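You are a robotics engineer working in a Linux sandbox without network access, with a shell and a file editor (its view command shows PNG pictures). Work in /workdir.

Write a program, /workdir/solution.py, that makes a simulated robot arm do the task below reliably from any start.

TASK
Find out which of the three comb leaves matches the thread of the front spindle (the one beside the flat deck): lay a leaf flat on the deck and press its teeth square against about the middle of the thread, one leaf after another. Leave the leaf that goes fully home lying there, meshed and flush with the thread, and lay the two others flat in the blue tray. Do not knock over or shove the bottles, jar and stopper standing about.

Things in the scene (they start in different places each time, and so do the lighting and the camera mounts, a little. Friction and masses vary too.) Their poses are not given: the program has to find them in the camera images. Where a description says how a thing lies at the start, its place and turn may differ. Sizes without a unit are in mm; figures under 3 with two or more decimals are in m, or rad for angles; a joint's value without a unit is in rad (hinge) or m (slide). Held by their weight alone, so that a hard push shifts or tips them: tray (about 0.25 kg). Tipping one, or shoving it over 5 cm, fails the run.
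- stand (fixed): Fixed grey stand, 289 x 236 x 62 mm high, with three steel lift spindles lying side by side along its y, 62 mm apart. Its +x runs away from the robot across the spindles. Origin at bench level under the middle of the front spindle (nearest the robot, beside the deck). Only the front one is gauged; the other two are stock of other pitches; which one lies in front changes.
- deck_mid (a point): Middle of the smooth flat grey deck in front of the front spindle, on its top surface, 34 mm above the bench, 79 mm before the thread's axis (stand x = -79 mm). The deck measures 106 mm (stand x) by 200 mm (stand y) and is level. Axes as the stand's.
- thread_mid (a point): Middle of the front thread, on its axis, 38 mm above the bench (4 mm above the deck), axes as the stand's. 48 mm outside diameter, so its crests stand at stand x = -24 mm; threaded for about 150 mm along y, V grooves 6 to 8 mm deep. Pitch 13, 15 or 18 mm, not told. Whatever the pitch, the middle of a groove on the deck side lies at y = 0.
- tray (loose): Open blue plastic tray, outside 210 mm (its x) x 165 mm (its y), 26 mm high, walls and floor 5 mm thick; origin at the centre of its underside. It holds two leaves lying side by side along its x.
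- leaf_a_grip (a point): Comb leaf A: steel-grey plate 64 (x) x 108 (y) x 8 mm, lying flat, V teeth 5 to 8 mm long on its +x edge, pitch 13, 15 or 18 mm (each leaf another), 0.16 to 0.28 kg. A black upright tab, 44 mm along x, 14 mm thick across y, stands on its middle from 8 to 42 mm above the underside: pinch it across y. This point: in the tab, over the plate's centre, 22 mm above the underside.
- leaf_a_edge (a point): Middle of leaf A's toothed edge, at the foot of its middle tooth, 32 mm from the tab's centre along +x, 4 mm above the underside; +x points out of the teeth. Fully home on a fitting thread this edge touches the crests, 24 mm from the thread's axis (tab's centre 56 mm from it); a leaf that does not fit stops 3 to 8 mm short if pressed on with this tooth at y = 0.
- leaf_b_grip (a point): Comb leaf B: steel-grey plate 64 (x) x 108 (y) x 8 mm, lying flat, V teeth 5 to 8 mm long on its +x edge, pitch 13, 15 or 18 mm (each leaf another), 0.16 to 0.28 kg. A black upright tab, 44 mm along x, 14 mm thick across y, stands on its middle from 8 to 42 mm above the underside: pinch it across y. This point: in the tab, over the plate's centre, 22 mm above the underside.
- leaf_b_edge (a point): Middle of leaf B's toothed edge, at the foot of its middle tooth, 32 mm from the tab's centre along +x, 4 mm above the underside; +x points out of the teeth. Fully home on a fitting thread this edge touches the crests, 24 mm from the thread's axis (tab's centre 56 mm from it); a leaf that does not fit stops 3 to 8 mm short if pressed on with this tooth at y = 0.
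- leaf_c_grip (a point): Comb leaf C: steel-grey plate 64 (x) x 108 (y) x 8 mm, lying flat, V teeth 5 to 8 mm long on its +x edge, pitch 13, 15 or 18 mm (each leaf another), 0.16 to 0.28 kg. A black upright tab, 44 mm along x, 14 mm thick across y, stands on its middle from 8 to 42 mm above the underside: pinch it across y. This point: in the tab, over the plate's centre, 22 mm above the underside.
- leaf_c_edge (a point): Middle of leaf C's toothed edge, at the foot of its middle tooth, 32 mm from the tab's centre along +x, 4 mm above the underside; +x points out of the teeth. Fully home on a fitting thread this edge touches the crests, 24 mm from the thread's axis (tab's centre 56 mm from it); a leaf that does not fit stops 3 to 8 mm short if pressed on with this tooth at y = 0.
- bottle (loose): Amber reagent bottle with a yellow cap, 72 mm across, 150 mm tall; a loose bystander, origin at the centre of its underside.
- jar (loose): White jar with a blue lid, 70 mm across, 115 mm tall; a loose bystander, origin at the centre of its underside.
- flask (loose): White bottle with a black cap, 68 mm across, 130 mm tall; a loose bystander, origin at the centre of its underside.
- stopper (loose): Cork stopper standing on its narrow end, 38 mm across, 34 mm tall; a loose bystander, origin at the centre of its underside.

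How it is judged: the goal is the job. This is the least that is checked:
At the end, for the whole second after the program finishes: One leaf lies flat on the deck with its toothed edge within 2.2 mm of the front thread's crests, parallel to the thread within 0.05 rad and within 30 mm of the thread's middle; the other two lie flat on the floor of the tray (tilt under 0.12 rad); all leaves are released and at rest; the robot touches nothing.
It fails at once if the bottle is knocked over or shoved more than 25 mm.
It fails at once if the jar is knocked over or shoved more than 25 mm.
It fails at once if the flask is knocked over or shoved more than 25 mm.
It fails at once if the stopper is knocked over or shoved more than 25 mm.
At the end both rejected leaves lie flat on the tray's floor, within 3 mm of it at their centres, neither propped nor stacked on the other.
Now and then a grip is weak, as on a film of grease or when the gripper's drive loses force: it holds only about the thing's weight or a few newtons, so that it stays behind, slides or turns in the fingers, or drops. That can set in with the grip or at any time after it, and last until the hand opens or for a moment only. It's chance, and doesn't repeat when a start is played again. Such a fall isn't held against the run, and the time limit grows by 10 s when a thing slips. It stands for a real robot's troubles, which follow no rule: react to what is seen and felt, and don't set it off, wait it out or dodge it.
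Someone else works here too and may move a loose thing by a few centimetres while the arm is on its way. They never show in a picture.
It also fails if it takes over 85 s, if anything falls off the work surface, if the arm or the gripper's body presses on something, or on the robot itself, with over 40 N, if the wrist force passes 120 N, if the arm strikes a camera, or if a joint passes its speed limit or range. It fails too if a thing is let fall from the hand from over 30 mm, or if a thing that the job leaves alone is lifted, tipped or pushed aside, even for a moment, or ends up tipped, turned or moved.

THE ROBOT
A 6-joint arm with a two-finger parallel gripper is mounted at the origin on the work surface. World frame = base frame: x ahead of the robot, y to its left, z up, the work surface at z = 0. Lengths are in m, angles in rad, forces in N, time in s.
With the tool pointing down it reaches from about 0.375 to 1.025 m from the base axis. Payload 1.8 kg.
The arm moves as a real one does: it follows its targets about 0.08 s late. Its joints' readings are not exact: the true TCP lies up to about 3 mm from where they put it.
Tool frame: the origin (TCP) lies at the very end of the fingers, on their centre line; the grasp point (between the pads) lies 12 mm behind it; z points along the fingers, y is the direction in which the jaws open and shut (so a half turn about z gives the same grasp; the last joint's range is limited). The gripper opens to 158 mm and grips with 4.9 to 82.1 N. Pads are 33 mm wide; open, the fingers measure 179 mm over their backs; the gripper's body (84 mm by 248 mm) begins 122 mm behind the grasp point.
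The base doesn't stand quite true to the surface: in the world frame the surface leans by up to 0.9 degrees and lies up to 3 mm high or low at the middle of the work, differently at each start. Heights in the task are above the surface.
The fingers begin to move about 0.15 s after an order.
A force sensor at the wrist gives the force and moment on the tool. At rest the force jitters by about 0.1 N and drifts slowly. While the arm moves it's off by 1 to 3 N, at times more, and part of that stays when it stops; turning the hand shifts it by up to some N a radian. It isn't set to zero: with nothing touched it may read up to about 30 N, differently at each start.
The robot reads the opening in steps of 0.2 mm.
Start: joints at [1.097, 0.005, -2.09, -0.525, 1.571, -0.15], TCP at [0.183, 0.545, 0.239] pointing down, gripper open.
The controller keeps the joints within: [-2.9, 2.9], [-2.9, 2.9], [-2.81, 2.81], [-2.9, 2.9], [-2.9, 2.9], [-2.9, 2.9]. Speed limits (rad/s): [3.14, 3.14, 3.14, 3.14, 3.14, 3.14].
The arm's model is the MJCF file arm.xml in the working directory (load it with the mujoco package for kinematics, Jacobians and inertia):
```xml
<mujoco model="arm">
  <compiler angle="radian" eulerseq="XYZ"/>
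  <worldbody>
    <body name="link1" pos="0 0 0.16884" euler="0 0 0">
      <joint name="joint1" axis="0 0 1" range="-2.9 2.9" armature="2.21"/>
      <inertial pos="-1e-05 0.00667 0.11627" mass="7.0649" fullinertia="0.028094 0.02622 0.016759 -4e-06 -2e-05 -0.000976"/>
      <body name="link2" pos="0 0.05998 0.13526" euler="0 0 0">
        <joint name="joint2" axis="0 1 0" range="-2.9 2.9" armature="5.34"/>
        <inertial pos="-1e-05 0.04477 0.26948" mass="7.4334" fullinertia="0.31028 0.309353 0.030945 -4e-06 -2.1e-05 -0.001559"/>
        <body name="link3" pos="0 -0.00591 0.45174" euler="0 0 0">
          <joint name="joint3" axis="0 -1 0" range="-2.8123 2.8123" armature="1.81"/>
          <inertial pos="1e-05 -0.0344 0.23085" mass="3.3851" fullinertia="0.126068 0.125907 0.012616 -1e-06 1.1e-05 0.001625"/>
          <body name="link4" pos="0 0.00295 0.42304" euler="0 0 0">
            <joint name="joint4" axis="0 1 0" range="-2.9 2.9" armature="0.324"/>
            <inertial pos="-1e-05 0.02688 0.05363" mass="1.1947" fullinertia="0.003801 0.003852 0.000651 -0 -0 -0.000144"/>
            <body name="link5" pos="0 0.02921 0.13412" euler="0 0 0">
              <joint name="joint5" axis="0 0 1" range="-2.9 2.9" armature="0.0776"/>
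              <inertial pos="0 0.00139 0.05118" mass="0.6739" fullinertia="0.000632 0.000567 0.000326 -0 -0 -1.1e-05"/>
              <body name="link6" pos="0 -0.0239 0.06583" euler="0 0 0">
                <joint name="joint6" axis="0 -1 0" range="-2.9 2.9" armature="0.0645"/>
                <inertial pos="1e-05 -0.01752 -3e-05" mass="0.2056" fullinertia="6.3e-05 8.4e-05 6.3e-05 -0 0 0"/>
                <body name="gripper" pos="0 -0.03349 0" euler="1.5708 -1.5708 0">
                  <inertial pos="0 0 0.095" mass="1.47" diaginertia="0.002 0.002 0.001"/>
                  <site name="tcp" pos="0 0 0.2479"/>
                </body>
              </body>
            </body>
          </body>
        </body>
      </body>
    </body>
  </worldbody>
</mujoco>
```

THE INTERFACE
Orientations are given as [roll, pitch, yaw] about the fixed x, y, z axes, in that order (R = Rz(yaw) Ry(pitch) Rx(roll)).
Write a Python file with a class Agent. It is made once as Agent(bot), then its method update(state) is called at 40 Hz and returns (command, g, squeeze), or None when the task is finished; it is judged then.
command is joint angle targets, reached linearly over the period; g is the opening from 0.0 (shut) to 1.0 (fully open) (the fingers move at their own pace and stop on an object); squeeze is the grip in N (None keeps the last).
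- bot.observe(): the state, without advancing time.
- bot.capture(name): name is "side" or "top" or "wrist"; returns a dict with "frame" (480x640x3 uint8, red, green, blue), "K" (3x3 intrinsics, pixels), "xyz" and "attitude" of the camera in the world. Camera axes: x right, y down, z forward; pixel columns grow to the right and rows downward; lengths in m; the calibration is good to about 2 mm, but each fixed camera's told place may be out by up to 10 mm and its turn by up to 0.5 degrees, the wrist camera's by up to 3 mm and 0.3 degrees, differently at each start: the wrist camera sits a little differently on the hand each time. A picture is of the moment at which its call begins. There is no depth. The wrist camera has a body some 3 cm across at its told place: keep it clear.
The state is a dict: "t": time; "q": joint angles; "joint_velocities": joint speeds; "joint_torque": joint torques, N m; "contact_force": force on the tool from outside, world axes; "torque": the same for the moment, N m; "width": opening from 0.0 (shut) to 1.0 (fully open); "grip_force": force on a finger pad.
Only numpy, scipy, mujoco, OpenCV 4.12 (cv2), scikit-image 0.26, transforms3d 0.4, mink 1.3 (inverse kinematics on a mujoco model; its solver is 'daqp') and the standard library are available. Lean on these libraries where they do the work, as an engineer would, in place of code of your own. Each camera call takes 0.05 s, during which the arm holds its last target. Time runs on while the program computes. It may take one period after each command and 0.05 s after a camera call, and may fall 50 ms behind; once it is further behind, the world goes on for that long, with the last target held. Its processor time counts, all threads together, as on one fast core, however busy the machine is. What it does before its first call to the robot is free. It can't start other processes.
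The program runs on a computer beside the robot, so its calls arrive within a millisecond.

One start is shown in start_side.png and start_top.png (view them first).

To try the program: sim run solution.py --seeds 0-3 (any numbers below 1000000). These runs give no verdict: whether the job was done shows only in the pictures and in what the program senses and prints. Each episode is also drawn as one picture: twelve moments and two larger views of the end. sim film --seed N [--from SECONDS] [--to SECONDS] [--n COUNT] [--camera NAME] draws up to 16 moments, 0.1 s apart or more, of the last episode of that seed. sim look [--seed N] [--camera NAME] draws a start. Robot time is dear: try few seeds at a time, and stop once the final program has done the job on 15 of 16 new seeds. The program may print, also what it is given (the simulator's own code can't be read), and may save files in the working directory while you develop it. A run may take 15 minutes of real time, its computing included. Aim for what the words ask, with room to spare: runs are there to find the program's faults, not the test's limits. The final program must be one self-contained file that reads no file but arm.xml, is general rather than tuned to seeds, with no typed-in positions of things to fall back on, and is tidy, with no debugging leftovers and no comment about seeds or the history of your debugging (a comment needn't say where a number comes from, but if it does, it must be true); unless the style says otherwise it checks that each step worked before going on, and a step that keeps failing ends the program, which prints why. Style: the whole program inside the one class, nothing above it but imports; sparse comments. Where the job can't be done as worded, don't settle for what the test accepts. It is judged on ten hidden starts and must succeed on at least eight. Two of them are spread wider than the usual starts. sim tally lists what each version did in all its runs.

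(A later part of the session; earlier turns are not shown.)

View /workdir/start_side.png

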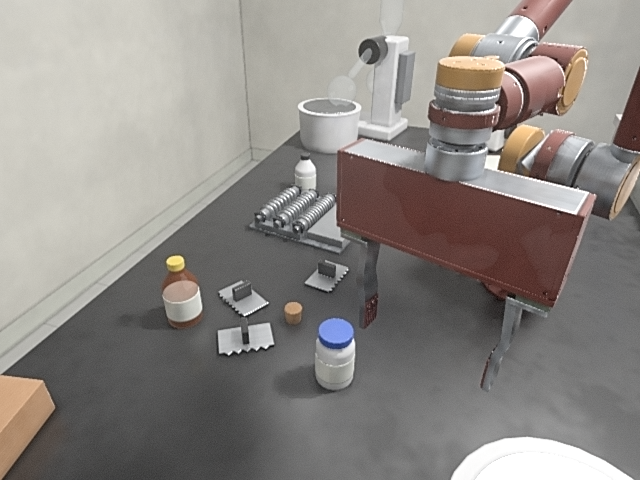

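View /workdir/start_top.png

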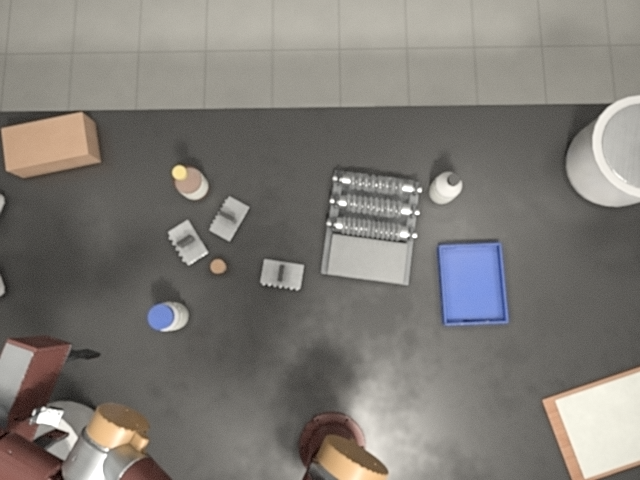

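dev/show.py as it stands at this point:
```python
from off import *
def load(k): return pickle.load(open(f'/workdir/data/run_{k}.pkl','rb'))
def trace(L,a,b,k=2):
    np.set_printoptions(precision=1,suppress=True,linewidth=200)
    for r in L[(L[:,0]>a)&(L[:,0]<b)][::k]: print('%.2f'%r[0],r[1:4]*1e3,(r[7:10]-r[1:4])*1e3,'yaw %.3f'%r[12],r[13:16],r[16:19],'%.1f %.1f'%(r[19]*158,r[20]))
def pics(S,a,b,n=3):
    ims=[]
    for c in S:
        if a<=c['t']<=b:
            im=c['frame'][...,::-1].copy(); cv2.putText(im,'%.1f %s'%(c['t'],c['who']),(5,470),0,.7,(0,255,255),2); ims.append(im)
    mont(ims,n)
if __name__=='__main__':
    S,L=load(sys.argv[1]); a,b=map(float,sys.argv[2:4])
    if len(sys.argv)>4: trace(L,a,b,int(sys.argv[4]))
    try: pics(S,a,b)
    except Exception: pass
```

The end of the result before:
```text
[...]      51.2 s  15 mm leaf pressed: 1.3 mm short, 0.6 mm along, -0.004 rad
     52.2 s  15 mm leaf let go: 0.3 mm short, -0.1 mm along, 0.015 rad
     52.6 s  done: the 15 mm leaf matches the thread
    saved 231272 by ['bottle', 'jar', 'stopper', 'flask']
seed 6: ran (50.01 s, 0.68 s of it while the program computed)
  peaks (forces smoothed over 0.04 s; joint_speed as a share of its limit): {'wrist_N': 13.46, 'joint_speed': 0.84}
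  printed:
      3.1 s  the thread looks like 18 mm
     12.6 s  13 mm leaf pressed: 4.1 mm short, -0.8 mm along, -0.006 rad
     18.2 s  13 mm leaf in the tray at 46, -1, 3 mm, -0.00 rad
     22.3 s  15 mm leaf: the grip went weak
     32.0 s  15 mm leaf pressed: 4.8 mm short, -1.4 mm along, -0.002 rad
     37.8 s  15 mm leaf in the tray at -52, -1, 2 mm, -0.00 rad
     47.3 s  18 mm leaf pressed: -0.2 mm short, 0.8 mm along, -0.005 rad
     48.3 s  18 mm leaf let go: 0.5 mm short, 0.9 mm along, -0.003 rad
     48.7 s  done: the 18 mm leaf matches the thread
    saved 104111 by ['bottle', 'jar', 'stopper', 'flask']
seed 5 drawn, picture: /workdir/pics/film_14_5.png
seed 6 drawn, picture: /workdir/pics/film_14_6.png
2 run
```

```bash
cd /workdir; python dev/show.py 304025 44.4 48.5 3;echo; python dev/show.py 231272 6.0 8.2 2; echo; python dev/show.py 231272 10.5 11.4 2;echo;  python dev/show.py 231272 49 52 4; python - <<'E'
import sys; sys.path.insert(0,'dev')
from show import *
S,L=load(304025); f=np.linalg.norm(L[:,13:16]-L[0,13:16],axis=1); print(L[f>20,0])
ims=[]
for k in (231272,104111,304025):
  S,L=load(k)
  for c in [c for c in S if c['who']=='mesh'][-3:]:
    ims.append(cv2.resize(c['frame'][150:340,190:490,::-1],None,fx=2.1,fy=2.1,interpolation=cv2.INTER_CUBIC))
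mont(ims,3)
E
```

View /workdir/m.png

```text
44.41 [ 607.1 -137.1   48.6] [ 0.5 -0.7  1.8] yaw -0.161 [-0.7 -2.  -8.8] [0. 0. 0.] 13.8 80.0
44.48 [ 607.1 -137.1   47.5] [ 0.5 -0.4  2.6] yaw -0.161 [-0.6 -1.3 -8.5] [ 0.1  0.  -0. ] 13.8 80.0
44.56 [ 607.1 -137.1   46.4] [ 0.6 -0.6  2.7] yaw -0.161 [-0.6 -2.1 -8.9] [ 0.1 -0.   0. ] 13.8 80.0
44.63 [ 607.1 -137.1   45.2] [ 0.1 -0.5  2. ] yaw -0.161 [-0.4 -1.5 -9.1] [0.1 0.  0. ] 13.8 80.0
44.71 [ 607.1 -137.1   44.1] [-0.1 -0.2  1.5] yaw -0.161 [-0.4 -1.4 -8.9] [0.1 0.  0. ] 13.8 80.0
44.78 [ 607.8 -137.3   44.6] [-0.4 -0.3  0.2] yaw -0.161 [-1.3 -1.7 -5.3] [0.3 0.3 0. ] 13.8 80.0
44.86 [ 608.8 -137.4   44.7] [-1.1 -0.2  0.2] yaw -0.161 [-0.3 -1.9 -5.9] [ 0.1 -0.1 -0. ] 13.8 80.0
44.93 [ 609.8 -137.7   44.8] [-2.   0.  -0.1] yaw -0.160 [-2.  -2.1 -2.6] [0.3 0.3 0.1] 13.8 80.0
45.01 [ 610.8 -137.9   44.9] [-2.   0.2 -0.2] yaw -0.160 [-1.9 -1.8 -3.8] [0.4 0.3 0.1] 13.8 80.0
45.08 [ 611.8 -138.    44.9] [-1.8 -0.2 -0.2] yaw -0.160 [-0.9 -1.4 -5.4] [0.3 0.2 0. ] 13.8 80.0
45.16 [ 612.9 -138.1   44.9] [-1.8 -0.7 -0.2] yaw -0.161 [-1.  -1.2 -5.6] [0.3 0.2 0. ] 13.8 80.0
45.23 [ 613.9 -138.2   44.9] [-1.7 -0.9 -0.1] yaw -0.162 [-1.5 -1.6 -5.6] [0.3 0.1 0. ] 13.8 80.0
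45.31 [ 614.9 -138.4   44.8] [-1.7 -1.2 -0.1] yaw -0.162 [-1.2 -1.4 -6.1] [0.2 0.1 0. ] 13.8 80.0
45.38 [ 616.  -138.5   44.8] [-1.7 -1.5 -0. ] yaw -0.163 [-1.2 -1.5 -5.9] [0.3 0.1 0. ] 13.8 80.0
45.46 [ 617.  -138.5   44.7] [-1.7 -1.8 -0. ] yaw -0.163 [-1.1 -1.4 -5.6] [0.2 0.1 0. ] 13.8 80.0
45.53 [ 618.1 -138.8   44.7] [-1.5 -1.5  0.1] yaw -0.163 [-1.1 -2.4 -6. ] [0.1 0.1 0. ] 13.8 80.0
45.61 [ 619.1 -139.1   44.7] [-1.4 -0.9  0.1] yaw -0.162 [-1.  -2.2 -5.6] [0.2 0.1 0. ] 13.8 80.0
45.68 [ 620.1 -139.3   44.7] [-1.3 -0.5  0.1] yaw -0.162 [-0.9 -2.3 -5.4] [0.2 0.1 0. ] 13.8 80.0
45.76 [ 621.1 -139.6   44.7] [-1.2 -0.2  0.1] yaw -0.161 [-1.1 -1.8 -5.5] [0.2 0.1 0. ] 13.8 80.0
45.83 [ 622.2 -139.8   44.7] [-1.2  0.   0.1] yaw -0.161 [-1.3 -1.7 -5.6] [0.2 0.1 0. ] 13.8 80.0
45.91 [ 623.2 -140.    44.7] [-1.2  0.2  0.1] yaw -0.161 [-1.4 -2.2 -5.3] [0.2 0.1 0.1] 13.8 80.0
45.98 [ 624.2 -140.2   44.7] [-1.1  0.4  0.1] yaw -0.160 [-1.4 -1.8 -4.9] [0.2 0.1 0. ] 13.8 80.0
46.06 [ 625.2 -140.4   44.7] [-1.1  0.5  0. ] yaw -0.160 [-2.1 -1.5 -4.1] [0.4 0.4 0. ] 13.8 80.0
46.13 [ 625.8 -140.5   44.8] [-1.3  0.5 -0.2] yaw -0.160 [-5.4 -0.7 -1. ] [0.7 1.2 0. ] 13.8 80.0
46.21 [ 626.4 -140.5   44.8] [-1.3  0.5 -0.3] yaw -0.160 [-5.2 -0.6 -1.1] [0.7 1.3 0. ] 13.8 80.0
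46.28 [ 626.8 -140.6   44.7] [-1.3  0.5 -0.3] yaw -0.160 [-5.8 -0.9 -1.3] [0.7 1.3 0. ] 13.8 80.0
46.36 [ 627.3 -140.6   44.7] [-1.4  0.5 -0.3] yaw -0.160 [-5.5 -0.9 -1.5] [0.7 1.3 0. ] 13.8 80.0
46.43 [ 627.7 -140.7   44.6] [-1.4  0.5 -0.4] yaw -0.160 [-6.  -1.1 -1.2] [0.7 1.3 0. ] 13.8 80.0
46.51 [ 628.2 -140.7   44.6] [-1.4  0.4 -0.4] yaw -0.160 [-6.2 -0.5 -1. ] [0.7 1.4 0. ] 13.8 80.0
46.58 [ 628.2 -140.7   44.6] [-1.   0.4 -0.5] yaw -0.160 [-6.  -0.8 -1.1] [0.7 1.4 0. ] 13.8 80.0
46.66 [ 628.2 -140.7   43.6] [-0.9  0.4  0.5] yaw -0.160 [-5.7 -0.6 -1.2] [0.7 1.4 0.1] 13.8 80.0
46.73 [ 628.2 -140.7   40.6] [-0.6  0.3  3.4] yaw -0.160 [-5.2 -1.1 -0.1] [0.5 1.1 0. ] 13.8 80.0
46.81 [ 628.2 -140.7   43. ] [-0.1  0.2  0.7] yaw -0.160 [-16.3   2.3  22.3] [1.7 4.1 0. ] 13.8 80.0
46.88 [ 628.2 -140.7   43. ] [-0.1  0.2  0.7] yaw -0.160 [-18.2   3.   22.8] [1.9 4.6 0. ] 13.8 80.0
46.96 [ 628.2 -140.7   43. ] [-0.1  0.3 -0.9] yaw -0.160 [ 2.6 -2.5 -6.6] [-0.  -0.3  0. ] 20.2 0.0
47.03 [ 628.2 -140.7   43.1] [-2.  -0.7 -1.6] yaw -0.162 [-2.9 -1.9 -8.4] [0.1 0.4 0. ] 37.0 0.0
47.11 [ 628.2 -140.7   46.3] [ 0.3  0.2 -3.5] yaw -0.160 [ 0.6  0.2 -5.4] [ 0.3 -0.2  0. ] 42.6 0.0
47.18 [ 628.2 -140.7   56.4] [ -1.7  -0.1 -15. ] yaw -0.161 [ 0.8 -1.4 -9.2] [ 0.1 -0.2 -0. ] 43.7 0.0
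47.26 [ 628.2 -140.7   71.5] [ -4.    0.5 -24.4] yaw -0.161 [-1.8 -2.  -9.5] [0.  0.1 0. ] 44.0 0.0
47.33 [ 628.2 -140.7   86.6] [ -2.9   1.  -24.7] yaw -0.160 [-0.5 -1.3 -7.9] [ 0.1 -0.   0. ] 44.0 0.0
47.41 [ 628.2 -140.7   96.7] [ -0.6  -0.9 -16.7] yaw -0.161 [-0.8 -4.3 -5.2] [-0.1 -0.   0. ] 44.0 0.0
47.48 [ 628.2 -140.7   99.9] [ 1.7 -0.6 -5.5] yaw -0.160 [-0.3 -1.5 -3.3] [ 0.1 -0.1 -0. ] 44.0 0.0
47.56 [ 628.2 -140.7  100. ] [ 2.  -1.3  0.7] yaw -0.160 [-0.  -2.3 -3.6] [ 0.  -0.1  0. ] 44.0 0.0
47.63 [ 628.2 -140.7  100. ] [-0.  -0.3 -0.6] yaw -0.160 [-0.6 -1.8 -6.5] [ 0.1 -0.  -0. ] 44.0 0.0
47.71 [ 628.2 -140.7  100. ] [-1.1  0.1 -1.6] yaw -0.160 [-0.9 -1.6 -7.2] [ 0.1  0.1 -0. ] 44.0 0.0
47.78 [ 628.1 -140.7  100. ] [ 0.3 -0.2 -0.2] yaw -0.160 [ 0.3 -1.8 -4.7] [ 0.  -0.1 -0. ] 44.0 0.0
48.26 [ 626.1 -140.4  100. ] [ 1.9  0.  -0.4] yaw -0.160 [-0.2 -1.7 -6.7] [ 0.1 -0.   0. ] 44.0 0.0
48.33 [ 623.3 -140.   100. ] [ 4.7 -0.5  0.6] yaw -0.161 [ 0.6 -2.2 -6.5] [ 0.  -0.1  0. ] 44.0 0.0
48.41 [ 622.9 -140.   100. ] [3.  0.2 1.7] yaw -0.160 [ 0.2 -1.9 -5. ] [ 0. -0.  0.] 44.0 0.0
48.48 [ 622.9 -140.   100. ] [0.3 1.6 0.3] yaw -0.160 [-0.8 -1.1 -6.7] [0.1 0.  0. ] 44.0 0.0

6.03 [634.4 237.3  13.3] [-1.8 -0.2 -0.9] yaw -1.687 [ 0.9 -5.3 -2.6] [-0.4 -0.  -0.2] 44.0 0.0
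6.08 [634.4 237.3  13.3] [-1.5 -0.2 -1.9] yaw -1.688 [ 1.3 -5.7 -2.2] [-0.4 -0.  -0.2] 44.0 0.0
6.12 [634.4 237.3  13.3] [-0.8  0.  -1.3] yaw -1.687 [ 1.3 -5.3 -1.4] [-0.4 -0.  -0.2] 44.0 0.0
6.17 [634.4 237.3  13.3] [ 0.1  0.4 -0.5] yaw -1.687 [ 1.8 -5.5 -0.3] [-0.4 -0.1 -0.2] 44.0 0.0
6.28 [634.4 237.3  13.3] [-0.7 -0.  -1.3] yaw -1.687 [ 0.6 -5.5 -2.1] [-0.4  0.  -0.2] 44.0 0.0
6.33 [634.4 237.3  13.3] [-0.4  0.1 -1.1] yaw -1.687 [ 0.8 -5.1 -1.5] [-0.4 -0.  -0.2] 44.0 0.0
6.38 [634.4 237.3  13.3] [ 0.   0.3 -0.5] yaw -1.687 [ 1.5 -5.  -0.6] [-0.4 -0.1 -0.2] 44.0 0.0
6.42 [634.4 237.3  13.3] [-0.1  0.2 -0.8] yaw -1.687 [ 1.7 -5.1 -1.2] [-0.4 -0.1 -0.2] 41.9 0.0
6.47 [634.4 237.3  13.3] [-0.6  0.  -1.2] yaw -1.687 [ 1.  -5.4 -1.8] [-0.4 -0.  -0.2] 31.9 0.0
6.53 [634.4 237.3  13.3] [-0.4  0.2 -1. ] yaw -1.687 [ 1.4 -5.2 -1.5] [-0.4 -0.1 -0.2] 18.6 0.0
6.58 [634.4 237.3  13.3] [-0.1  0.4 -0.7] yaw -1.687 [ 1.8 -4.7 -1.3] [-0.2 -0.1 -0.2] 13.8 79.9
6.62 [634.4 237.3  13.3] [-0.2  0.3 -0.8] yaw -1.687 [ 1.5 -5.3 -1.1] [-0.4  0.  -0.2] 13.8 79.9
6.72 [634.4 237.3  13.8] [-0.2  0.3 -1.3] yaw -1.687 [ 1.1 -5.4 -0.4] [-0.4  0.  -0.2] 13.8 79.9
6.78 [634.4 237.3  14.6] [-0.2  0.3 -2.1] yaw -1.687 [ 1.5 -5.4 -0.6] [-0.4 -0.  -0.2] 13.9 19.0
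6.83 [634.4 237.3  15. ] [-0.3  0.2 -2.5] yaw -1.688 [ 1.6 -5.2 -2.2] [-0.3 -0.1 -0.2] 14.1 4.9
6.88 [634.4 237.3  15.2] [-0.3  0.1 -2. ] yaw -1.688 [ 0.6 -5.3 -2.1] [-0.4  0.2 -0.2] 14.1 4.0
6.92 [634.4 237.3  15.2] [ 0.4  0.5 -0.8] yaw -1.687 [ 1.  -5.2 -1.8] [-0.4  0.1 -0.2] 14.1 3.9
6.97 [634.4 237.3  15.2] [1.  0.7 0.1] yaw -1.687 [ 1.3 -4.9 -1. ] [-0.4  0.1 -0.2] 14.1 3.8
7.03 [634.4 237.3  15.2] [1.  0.5 0.3] yaw -1.688 [ 1.7 -5.2 -1.1] [-0.3 -0.1 -0.2] 14.1 3.8
7.08 [634.4 237.3  13.2] [0.8 0.4 2.3] yaw -1.688 [ 1.5 -5.2 -1.3] [-0.4 -0.1 -0.2] 14.1 3.8
7.12 [634.4 237.3  11.2] [0.7 0.4 4.2] yaw -1.687 [ 1.4 -5.5 -0.7] [-0.4 -0.  -0.2] 14.1 3.8
7.17 [634.4 237.3   9.2] [0.7 0.4 6.2] yaw -1.688 [ 1.  -5.5 -0.2] [-0.4  0.1 -0.2] 14.1 3.8
7.22 [634.4 237.3   7.2] [0.7 0.5 7.2] yaw -1.687 [ 1.7 -5.5  0.2] [-0.4 -0.1 -0.2] 14.1 3.8
7.28 [634.4 237.3   5.2] [0.5 0.4 6.9] yaw -1.687 [ 1.8 -5.9  0.1] [-0.4 -0.1 -0.2] 14.1 3.8
7.33 [634.4 237.3   6.6] [0.9 0.9 3.6] yaw -1.688 [-0.8 -4.3  9.9] [-0.1  0.6 -0.2] 15.1 4.6
7.38 [634.4 237.3   6.6] [3.  1.5 3.6] yaw -1.687 [-0.4 -6.3 17.1] [-0.5  0.8 -0.2] 14.7 11.6
7.42 [634.4 237.3   6.6] [2.7 1.3 3.7] yaw -1.687 [ 0.9 -5.3  7.9] [-0.2 -0.  -0.2] 14.2 4.5
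7.47 [634.4 237.3   6.6] [2.9 1.  3.7] yaw -1.688 [ 1.  -5.5  8.3] [-0.3  0.3 -0.2] 14.7 5.0
7.53 [634.4 237.3   6.6] [3.4 0.6 3.8] yaw -1.688 [ 3.8 -5.8  6.1] [-0.4 -0.5 -0.2] 21.2 3.0
7.58 [634.4 237.3   6.6] [3.3 0.4 3.8] yaw -1.688 [ 2.9 -6.1  7.2] [-0.4 -0.3 -0.2] 33.1 4.2
7.62 [634.4 237.3   7.2] [3.4 0.7 3.3] yaw -1.688 [ 3.7 -5.6  7.2] [-0.4 -0.5 -0.2] 40.2 4.3
7.67 [634.4 237.3  10.3] [3.3 0.7 0.1] yaw -1.688 [ 3.3 -5.7  7.2] [-0.4 -0.4 -0.2] 42.6 4.2
7.72 [634.4 237.3  17.4] [ 3.3  0.7 -6.9] yaw -1.688 [ 4.2 -5.4  5.2] [-0.3 -0.5 -0.2] 43.5 3.4
7.78 [634.4 237.3  28.3] [  0.8   0.1 -17.8] yaw -1.688 [ 3.  -4.7 -1.6] [-0.3 -0.2 -0.2] 43.8 0.0
7.83 [634.4 237.3  42. ] [ -4.2  -0.9 -29.3] yaw -1.688 [-0.6 -5.9 -7. ] [-0.5  0.2 -0.2] 44.0 0.0
7.88 [634.4 237.3  57.1] [ -5.4  -1.  -34.9] yaw -1.687 [ 0.8 -6.  -5.2] [-0.4  0.  -0.2] 44.0 0.0
7.92 [634.4 237.3  71.8] [ -4.5  -1.  -34.7] yaw -1.688 [ 2.4 -5.9 -2.2] [-0.4 -0.1 -0.2] 44.0 0.0
7.97 [634.4 237.3  84.2] [ -4.   -0.8 -31.4] yaw -1.688 [ 1.8 -4.9 -0.9] [-0.4 -0.  -0.2] 44.0 0.0
8.03 [634.4 237.3  93.3] [ -3.4  -0.3 -25.1] yaw -1.687 [ 1.4 -4.1 -0.2] [-0.4  0.  -0.2] 44.0 0.0
8.07 [634.4 237.3  98.3] [ -2.    0.  -16.1] yaw -1.687 [ 1.7 -5.3  1.2] [-0.4 -0.  -0.2] 44.0 0.0
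8.12 [634.4 237.3  99.9] [-0.4  0.2 -7.1] yaw -1.687 [ 2.3 -5.6  1.6] [-0.4 -0.  -0.2] 44.0 0.0
8.18 [634.4 237.3 100. ] [ 0.2  0.4 -1.4] yaw -1.687 [ 1.7 -5.6  2.2] [-0.4 -0.1 -0.2] 44.0 0.0

10.51 [618.7 238.5  13.6] [-0.7 -0.2 -1.3] yaw -1.666 [ 0.7 -5.5 -1.9] [-0.4  0.  -0.2] 44.0 0.0
10.56 [618.7 238.5  13.6] [-0.3  0.  -1. ] yaw -1.666 [ 1.3 -5.3 -1.2] [-0.4 -0.  -0.2] 44.0 0.0
10.61 [618.7 238.5  13.6] [ 0.1  0.2 -0.5] yaw -1.666 [ 1.5 -5.2 -0.8] [-0.4 -0.1 -0.2] 44.0 0.0
10.66 [618.7 238.5  13.6] [-0.1  0.  -0.8] yaw -1.666 [ 1.6 -5.3 -1.3] [-0.4 -0.1 -0.2] 41.9 0.0
10.71 [618.7 238.5  13.6] [-0.6 -0.1 -1.2] yaw -1.666 [ 0.9 -5.4 -1.5] [-0.4 -0.  -0.2] 31.9 0.0
10.76 [618.7 238.5  13.6] [-0.3  0.1 -1. ] yaw -1.666 [ 1.6 -5.2 -1. ] [-0.4 -0.  -0.2] 18.6 0.0
10.81 [618.7 238.5  13.6] [-0.1  0.2 -0.7] yaw -1.666 [ 1.8 -4.5 -0.9] [-0.3 -0.1 -0.2] 13.8 80.0
10.86 [618.7 238.5  13.6] [-0.1  0.2 -0.8] yaw -1.665 [ 1.4 -4.9 -1.2] [-0.4  0.1 -0.2] 13.8 80.0
10.96 [618.7 238.5  14.1] [-0.1  0.2 -1.3] yaw -1.666 [ 1.4 -5.3 -0.1] [-0.3 -0.  -0.2] 13.8 80.0
11.01 [618.7 238.5  14.9] [-0.1  0.2 -2.1] yaw -1.666 [ 1.6 -5.3 -0.6] [-0.4 -0.  -0.2] 13.9 19.3
11.06 [618.7 238.5  15.3] [-0.3  0.1 -2.5] yaw -1.666 [ 1.8 -5.2 -2.1] [-0.3 -0.1 -0.2] 13.9 14.9
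11.11 [618.7 238.5  15.5] [-0.4 -0.1 -2.2] yaw -1.666 [ 0.7 -5.5 -3. ] [-0.4  0.1 -0.2] 13.9 14.4
11.16 [618.7 238.5  15.5] [ 0.3  0.3 -1.1] yaw -1.666 [ 1.6 -5.  -2.6] [-0.4 -0.  -0.2] 13.9 14.4
11.21 [618.7 238.5  15.5] [1.  0.4 0. ] yaw -1.666 [ 2.  -5.3 -1.8] [-0.4 -0.1 -0.2] 13.9 14.4
11.26 [618.7 238.5  15.5] [0.7 0.2 0.1] yaw -1.666 [ 1.6 -5.3 -1.3] [-0.4 -0.1 -0.2] 13.9 14.4
11.31 [618.7 238.5  13.5] [0.5 0.2 2. ] yaw -1.666 [ 1.6 -5.4 -1.7] [-0.4 -0.  -0.2] 13.9 14.4
11.36 [618.7 238.5  11.5] [0.4 0.2 4. ] yaw -1.666 [ 1.6 -5.3 -1.2] [-0.4 -0.  -0.2] 13.9 14.4

49.01 [597.  -86.8  44.4] [ 0.1 -0.1  1.7] yaw -0.087 [ 0.8 -4.8 -3.8] [-0.3 -0.1  0.1] 13.8 80.0
49.11 [597.  -86.8  42.9] [-0.1 -0.3  1.4] yaw -0.087 [ 0.9 -5.1 -3.7] [-0.4 -0.1  0.1] 13.8 80.0
49.21 [597.7 -86.8  43. ] [ 0.1 -0.2  0.4] yaw -0.087 [ 0.6 -4.8  0.3] [-0.1  0.3  0.1] 13.8 80.0
49.31 [599.1 -86.9  43.2] [-1.  -0.2  0.3] yaw -0.087 [ 1.  -5.4  0. ] [-0.2 -0.   0. ] 13.8 80.0
49.41 [600.4 -87.   43.6] [-2.  -0.1 -0.2] yaw -0.087 [-1.3 -5.   4.8] [0.1 0.8 0.1] 13.8 80.0
49.51 [601.8 -87.   43.7] [-1.8 -0.5 -0.3] yaw -0.087 [ 0.2 -5.   0.9] [-0.   0.3  0.1] 13.8 80.0
49.61 [603.1 -87.   43.8] [-1.9 -0.8 -0.3] yaw -0.087 [ 0.9 -4.9  0.1] [-0.1  0.2  0.1] 13.8 80.0
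49.71 [604.5 -87.   43.8] [-1.9 -1.4 -0.3] yaw -0.088 [ 0.4 -4.7  0.3] [-0.1  0.2  0.1] 13.8 80.0
49.81 [605.9 -87.1  43.8] [-1.8 -1.7 -0.4] yaw -0.089 [ 0.4 -5.6  0.2] [-0.2  0.2  0.1] 13.8 80.0
49.91 [607.3 -87.3  43.7] [-1.7 -1.3 -0.2] yaw -0.089 [ 0.5 -5.2 -0.9] [-0.3  0.1  0.1] 13.8 80.0
50.01 [608.7 -87.5  43.7] [-1.6 -0.8 -0.2] yaw -0.088 [ 0.5 -5.3 -0.5] [-0.3  0.2  0.1] 13.8 80.0
50.11 [610.1 -87.6  43.6] [-1.5 -0.3 -0.1] yaw -0.087 [ 0.7 -5.2 -1. ] [-0.3  0.1  0.1] 13.8 80.0
50.21 [611.5 -87.7  43.5] [-1.4  0.  -0. ] yaw -0.087 [ 0.3 -5.4 -0.6] [-0.3  0.2  0.1] 13.8 80.0
50.31 [612.9 -87.8  43.4] [-1.2  0.2  0. ] yaw -0.087 [ 0.3 -5.1 -0.6] [-0.2  0.2  0.1] 13.8 80.0
50.41 [614.2 -87.9  43.4] [-1.3  0.2 -0. ] yaw -0.086 [-1.9 -5.   2.3] [-0.1  0.9  0.1] 13.8 80.0
50.51 [614.5 -87.9  43.5] [-1.5  0.1 -0.4] yaw -0.086 [-7.8 -4.6  9.1] [0.4 2.7 0.2] 13.8 80.1
50.61 [614.4 -87.9  43.7] [-1.4  0.1 -0.6] yaw -0.086 [-8.  -4.8  9.5] [0.4 2.8 0.2] 13.8 80.1
50.71 [614.4 -88.   43.8] [-1.3  0.2 -0.8] yaw -0.086 [-7.7 -4.8  9.4] [0.3 2.7 0.2] 13.8 80.1
50.81 [614.4 -88.   44. ] [-1.3  0.2 -0.9] yaw -0.086 [-7.6 -4.7  9.3] [0.3 2.7 0.2] 13.8 80.1
50.91 [614.4 -88.1  44.2] [-1.4  0.3 -1.1] yaw -0.086 [-7.  -4.9  9.1] [0.3 2.6 0.2] 13.8 80.1
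51.01 [614.5 -88.2  44.4] [-1.5  0.4 -1.3] yaw -0.086 [-6.8 -5.   9.1] [0.3 2.4 0.2] 13.8 80.1
51.11 [614.6 -88.3  44.6] [-1.6  0.5 -1.5] yaw -0.086 [-7.1 -4.9  8.7] [0.3 2.6 0.2] 13.8 80.1
51.26 [614.6 -88.3  44.6] [-1.6  0.5 -1.6] yaw -0.086 [-7.2 -4.7  8.6] [0.3 2.6 0.2] 13.8 80.1
51.36 [614.6 -88.3  44.6] [-1.6  0.5 -1.6] yaw -0.086 [-7.  -4.9  8.9] [0.3 2.6 0.1] 13.8 80.1
51.46 [614.6 -88.3  44.6] [-0.6  0.5 -1.2] yaw -0.087 [ 0.3 -5.1 -1.8] [-0.4 -0.   0. ] 32.3 0.0
51.56 [614.6 -88.3  47.7] [-0.2  0.5 -4.2] yaw -0.087 [ 1.1 -4.9 -1.1] [-0.4 -0.1  0.1] 42.6 0.0
51.66 [614.6 -88.3  60.2] [ -2.3   0.8 -16. ] yaw -0.087 [ 1.7 -5.  -2.3] [-0.4 -0.1  0.1] 43.8 0.0
51.76 [614.6 -88.3  74.2] [ -2.7   1.4 -17.7] yaw -0.087 [ 0.8 -4.4 -2.4] [-0.3 -0.   0.1] 44.0 0.0
51.86 [614.6 -88.3  79.6] [ 1.2 -0.  -5.3] yaw -0.087 [ 0.8 -5.2  0.9] [-0.4 -0.1  0.1] 44.0 0.0
51.96 [614.6 -88.3  79.6] [2.  0.1 1.3] yaw -0.086 [ 1.3 -4.8  1.1] [-0.4 -0.1  0.1] 44.0 0.0
[46.7583 46.7833 46.8083 46.8333 46.8583 46.8833 46.9083]
```

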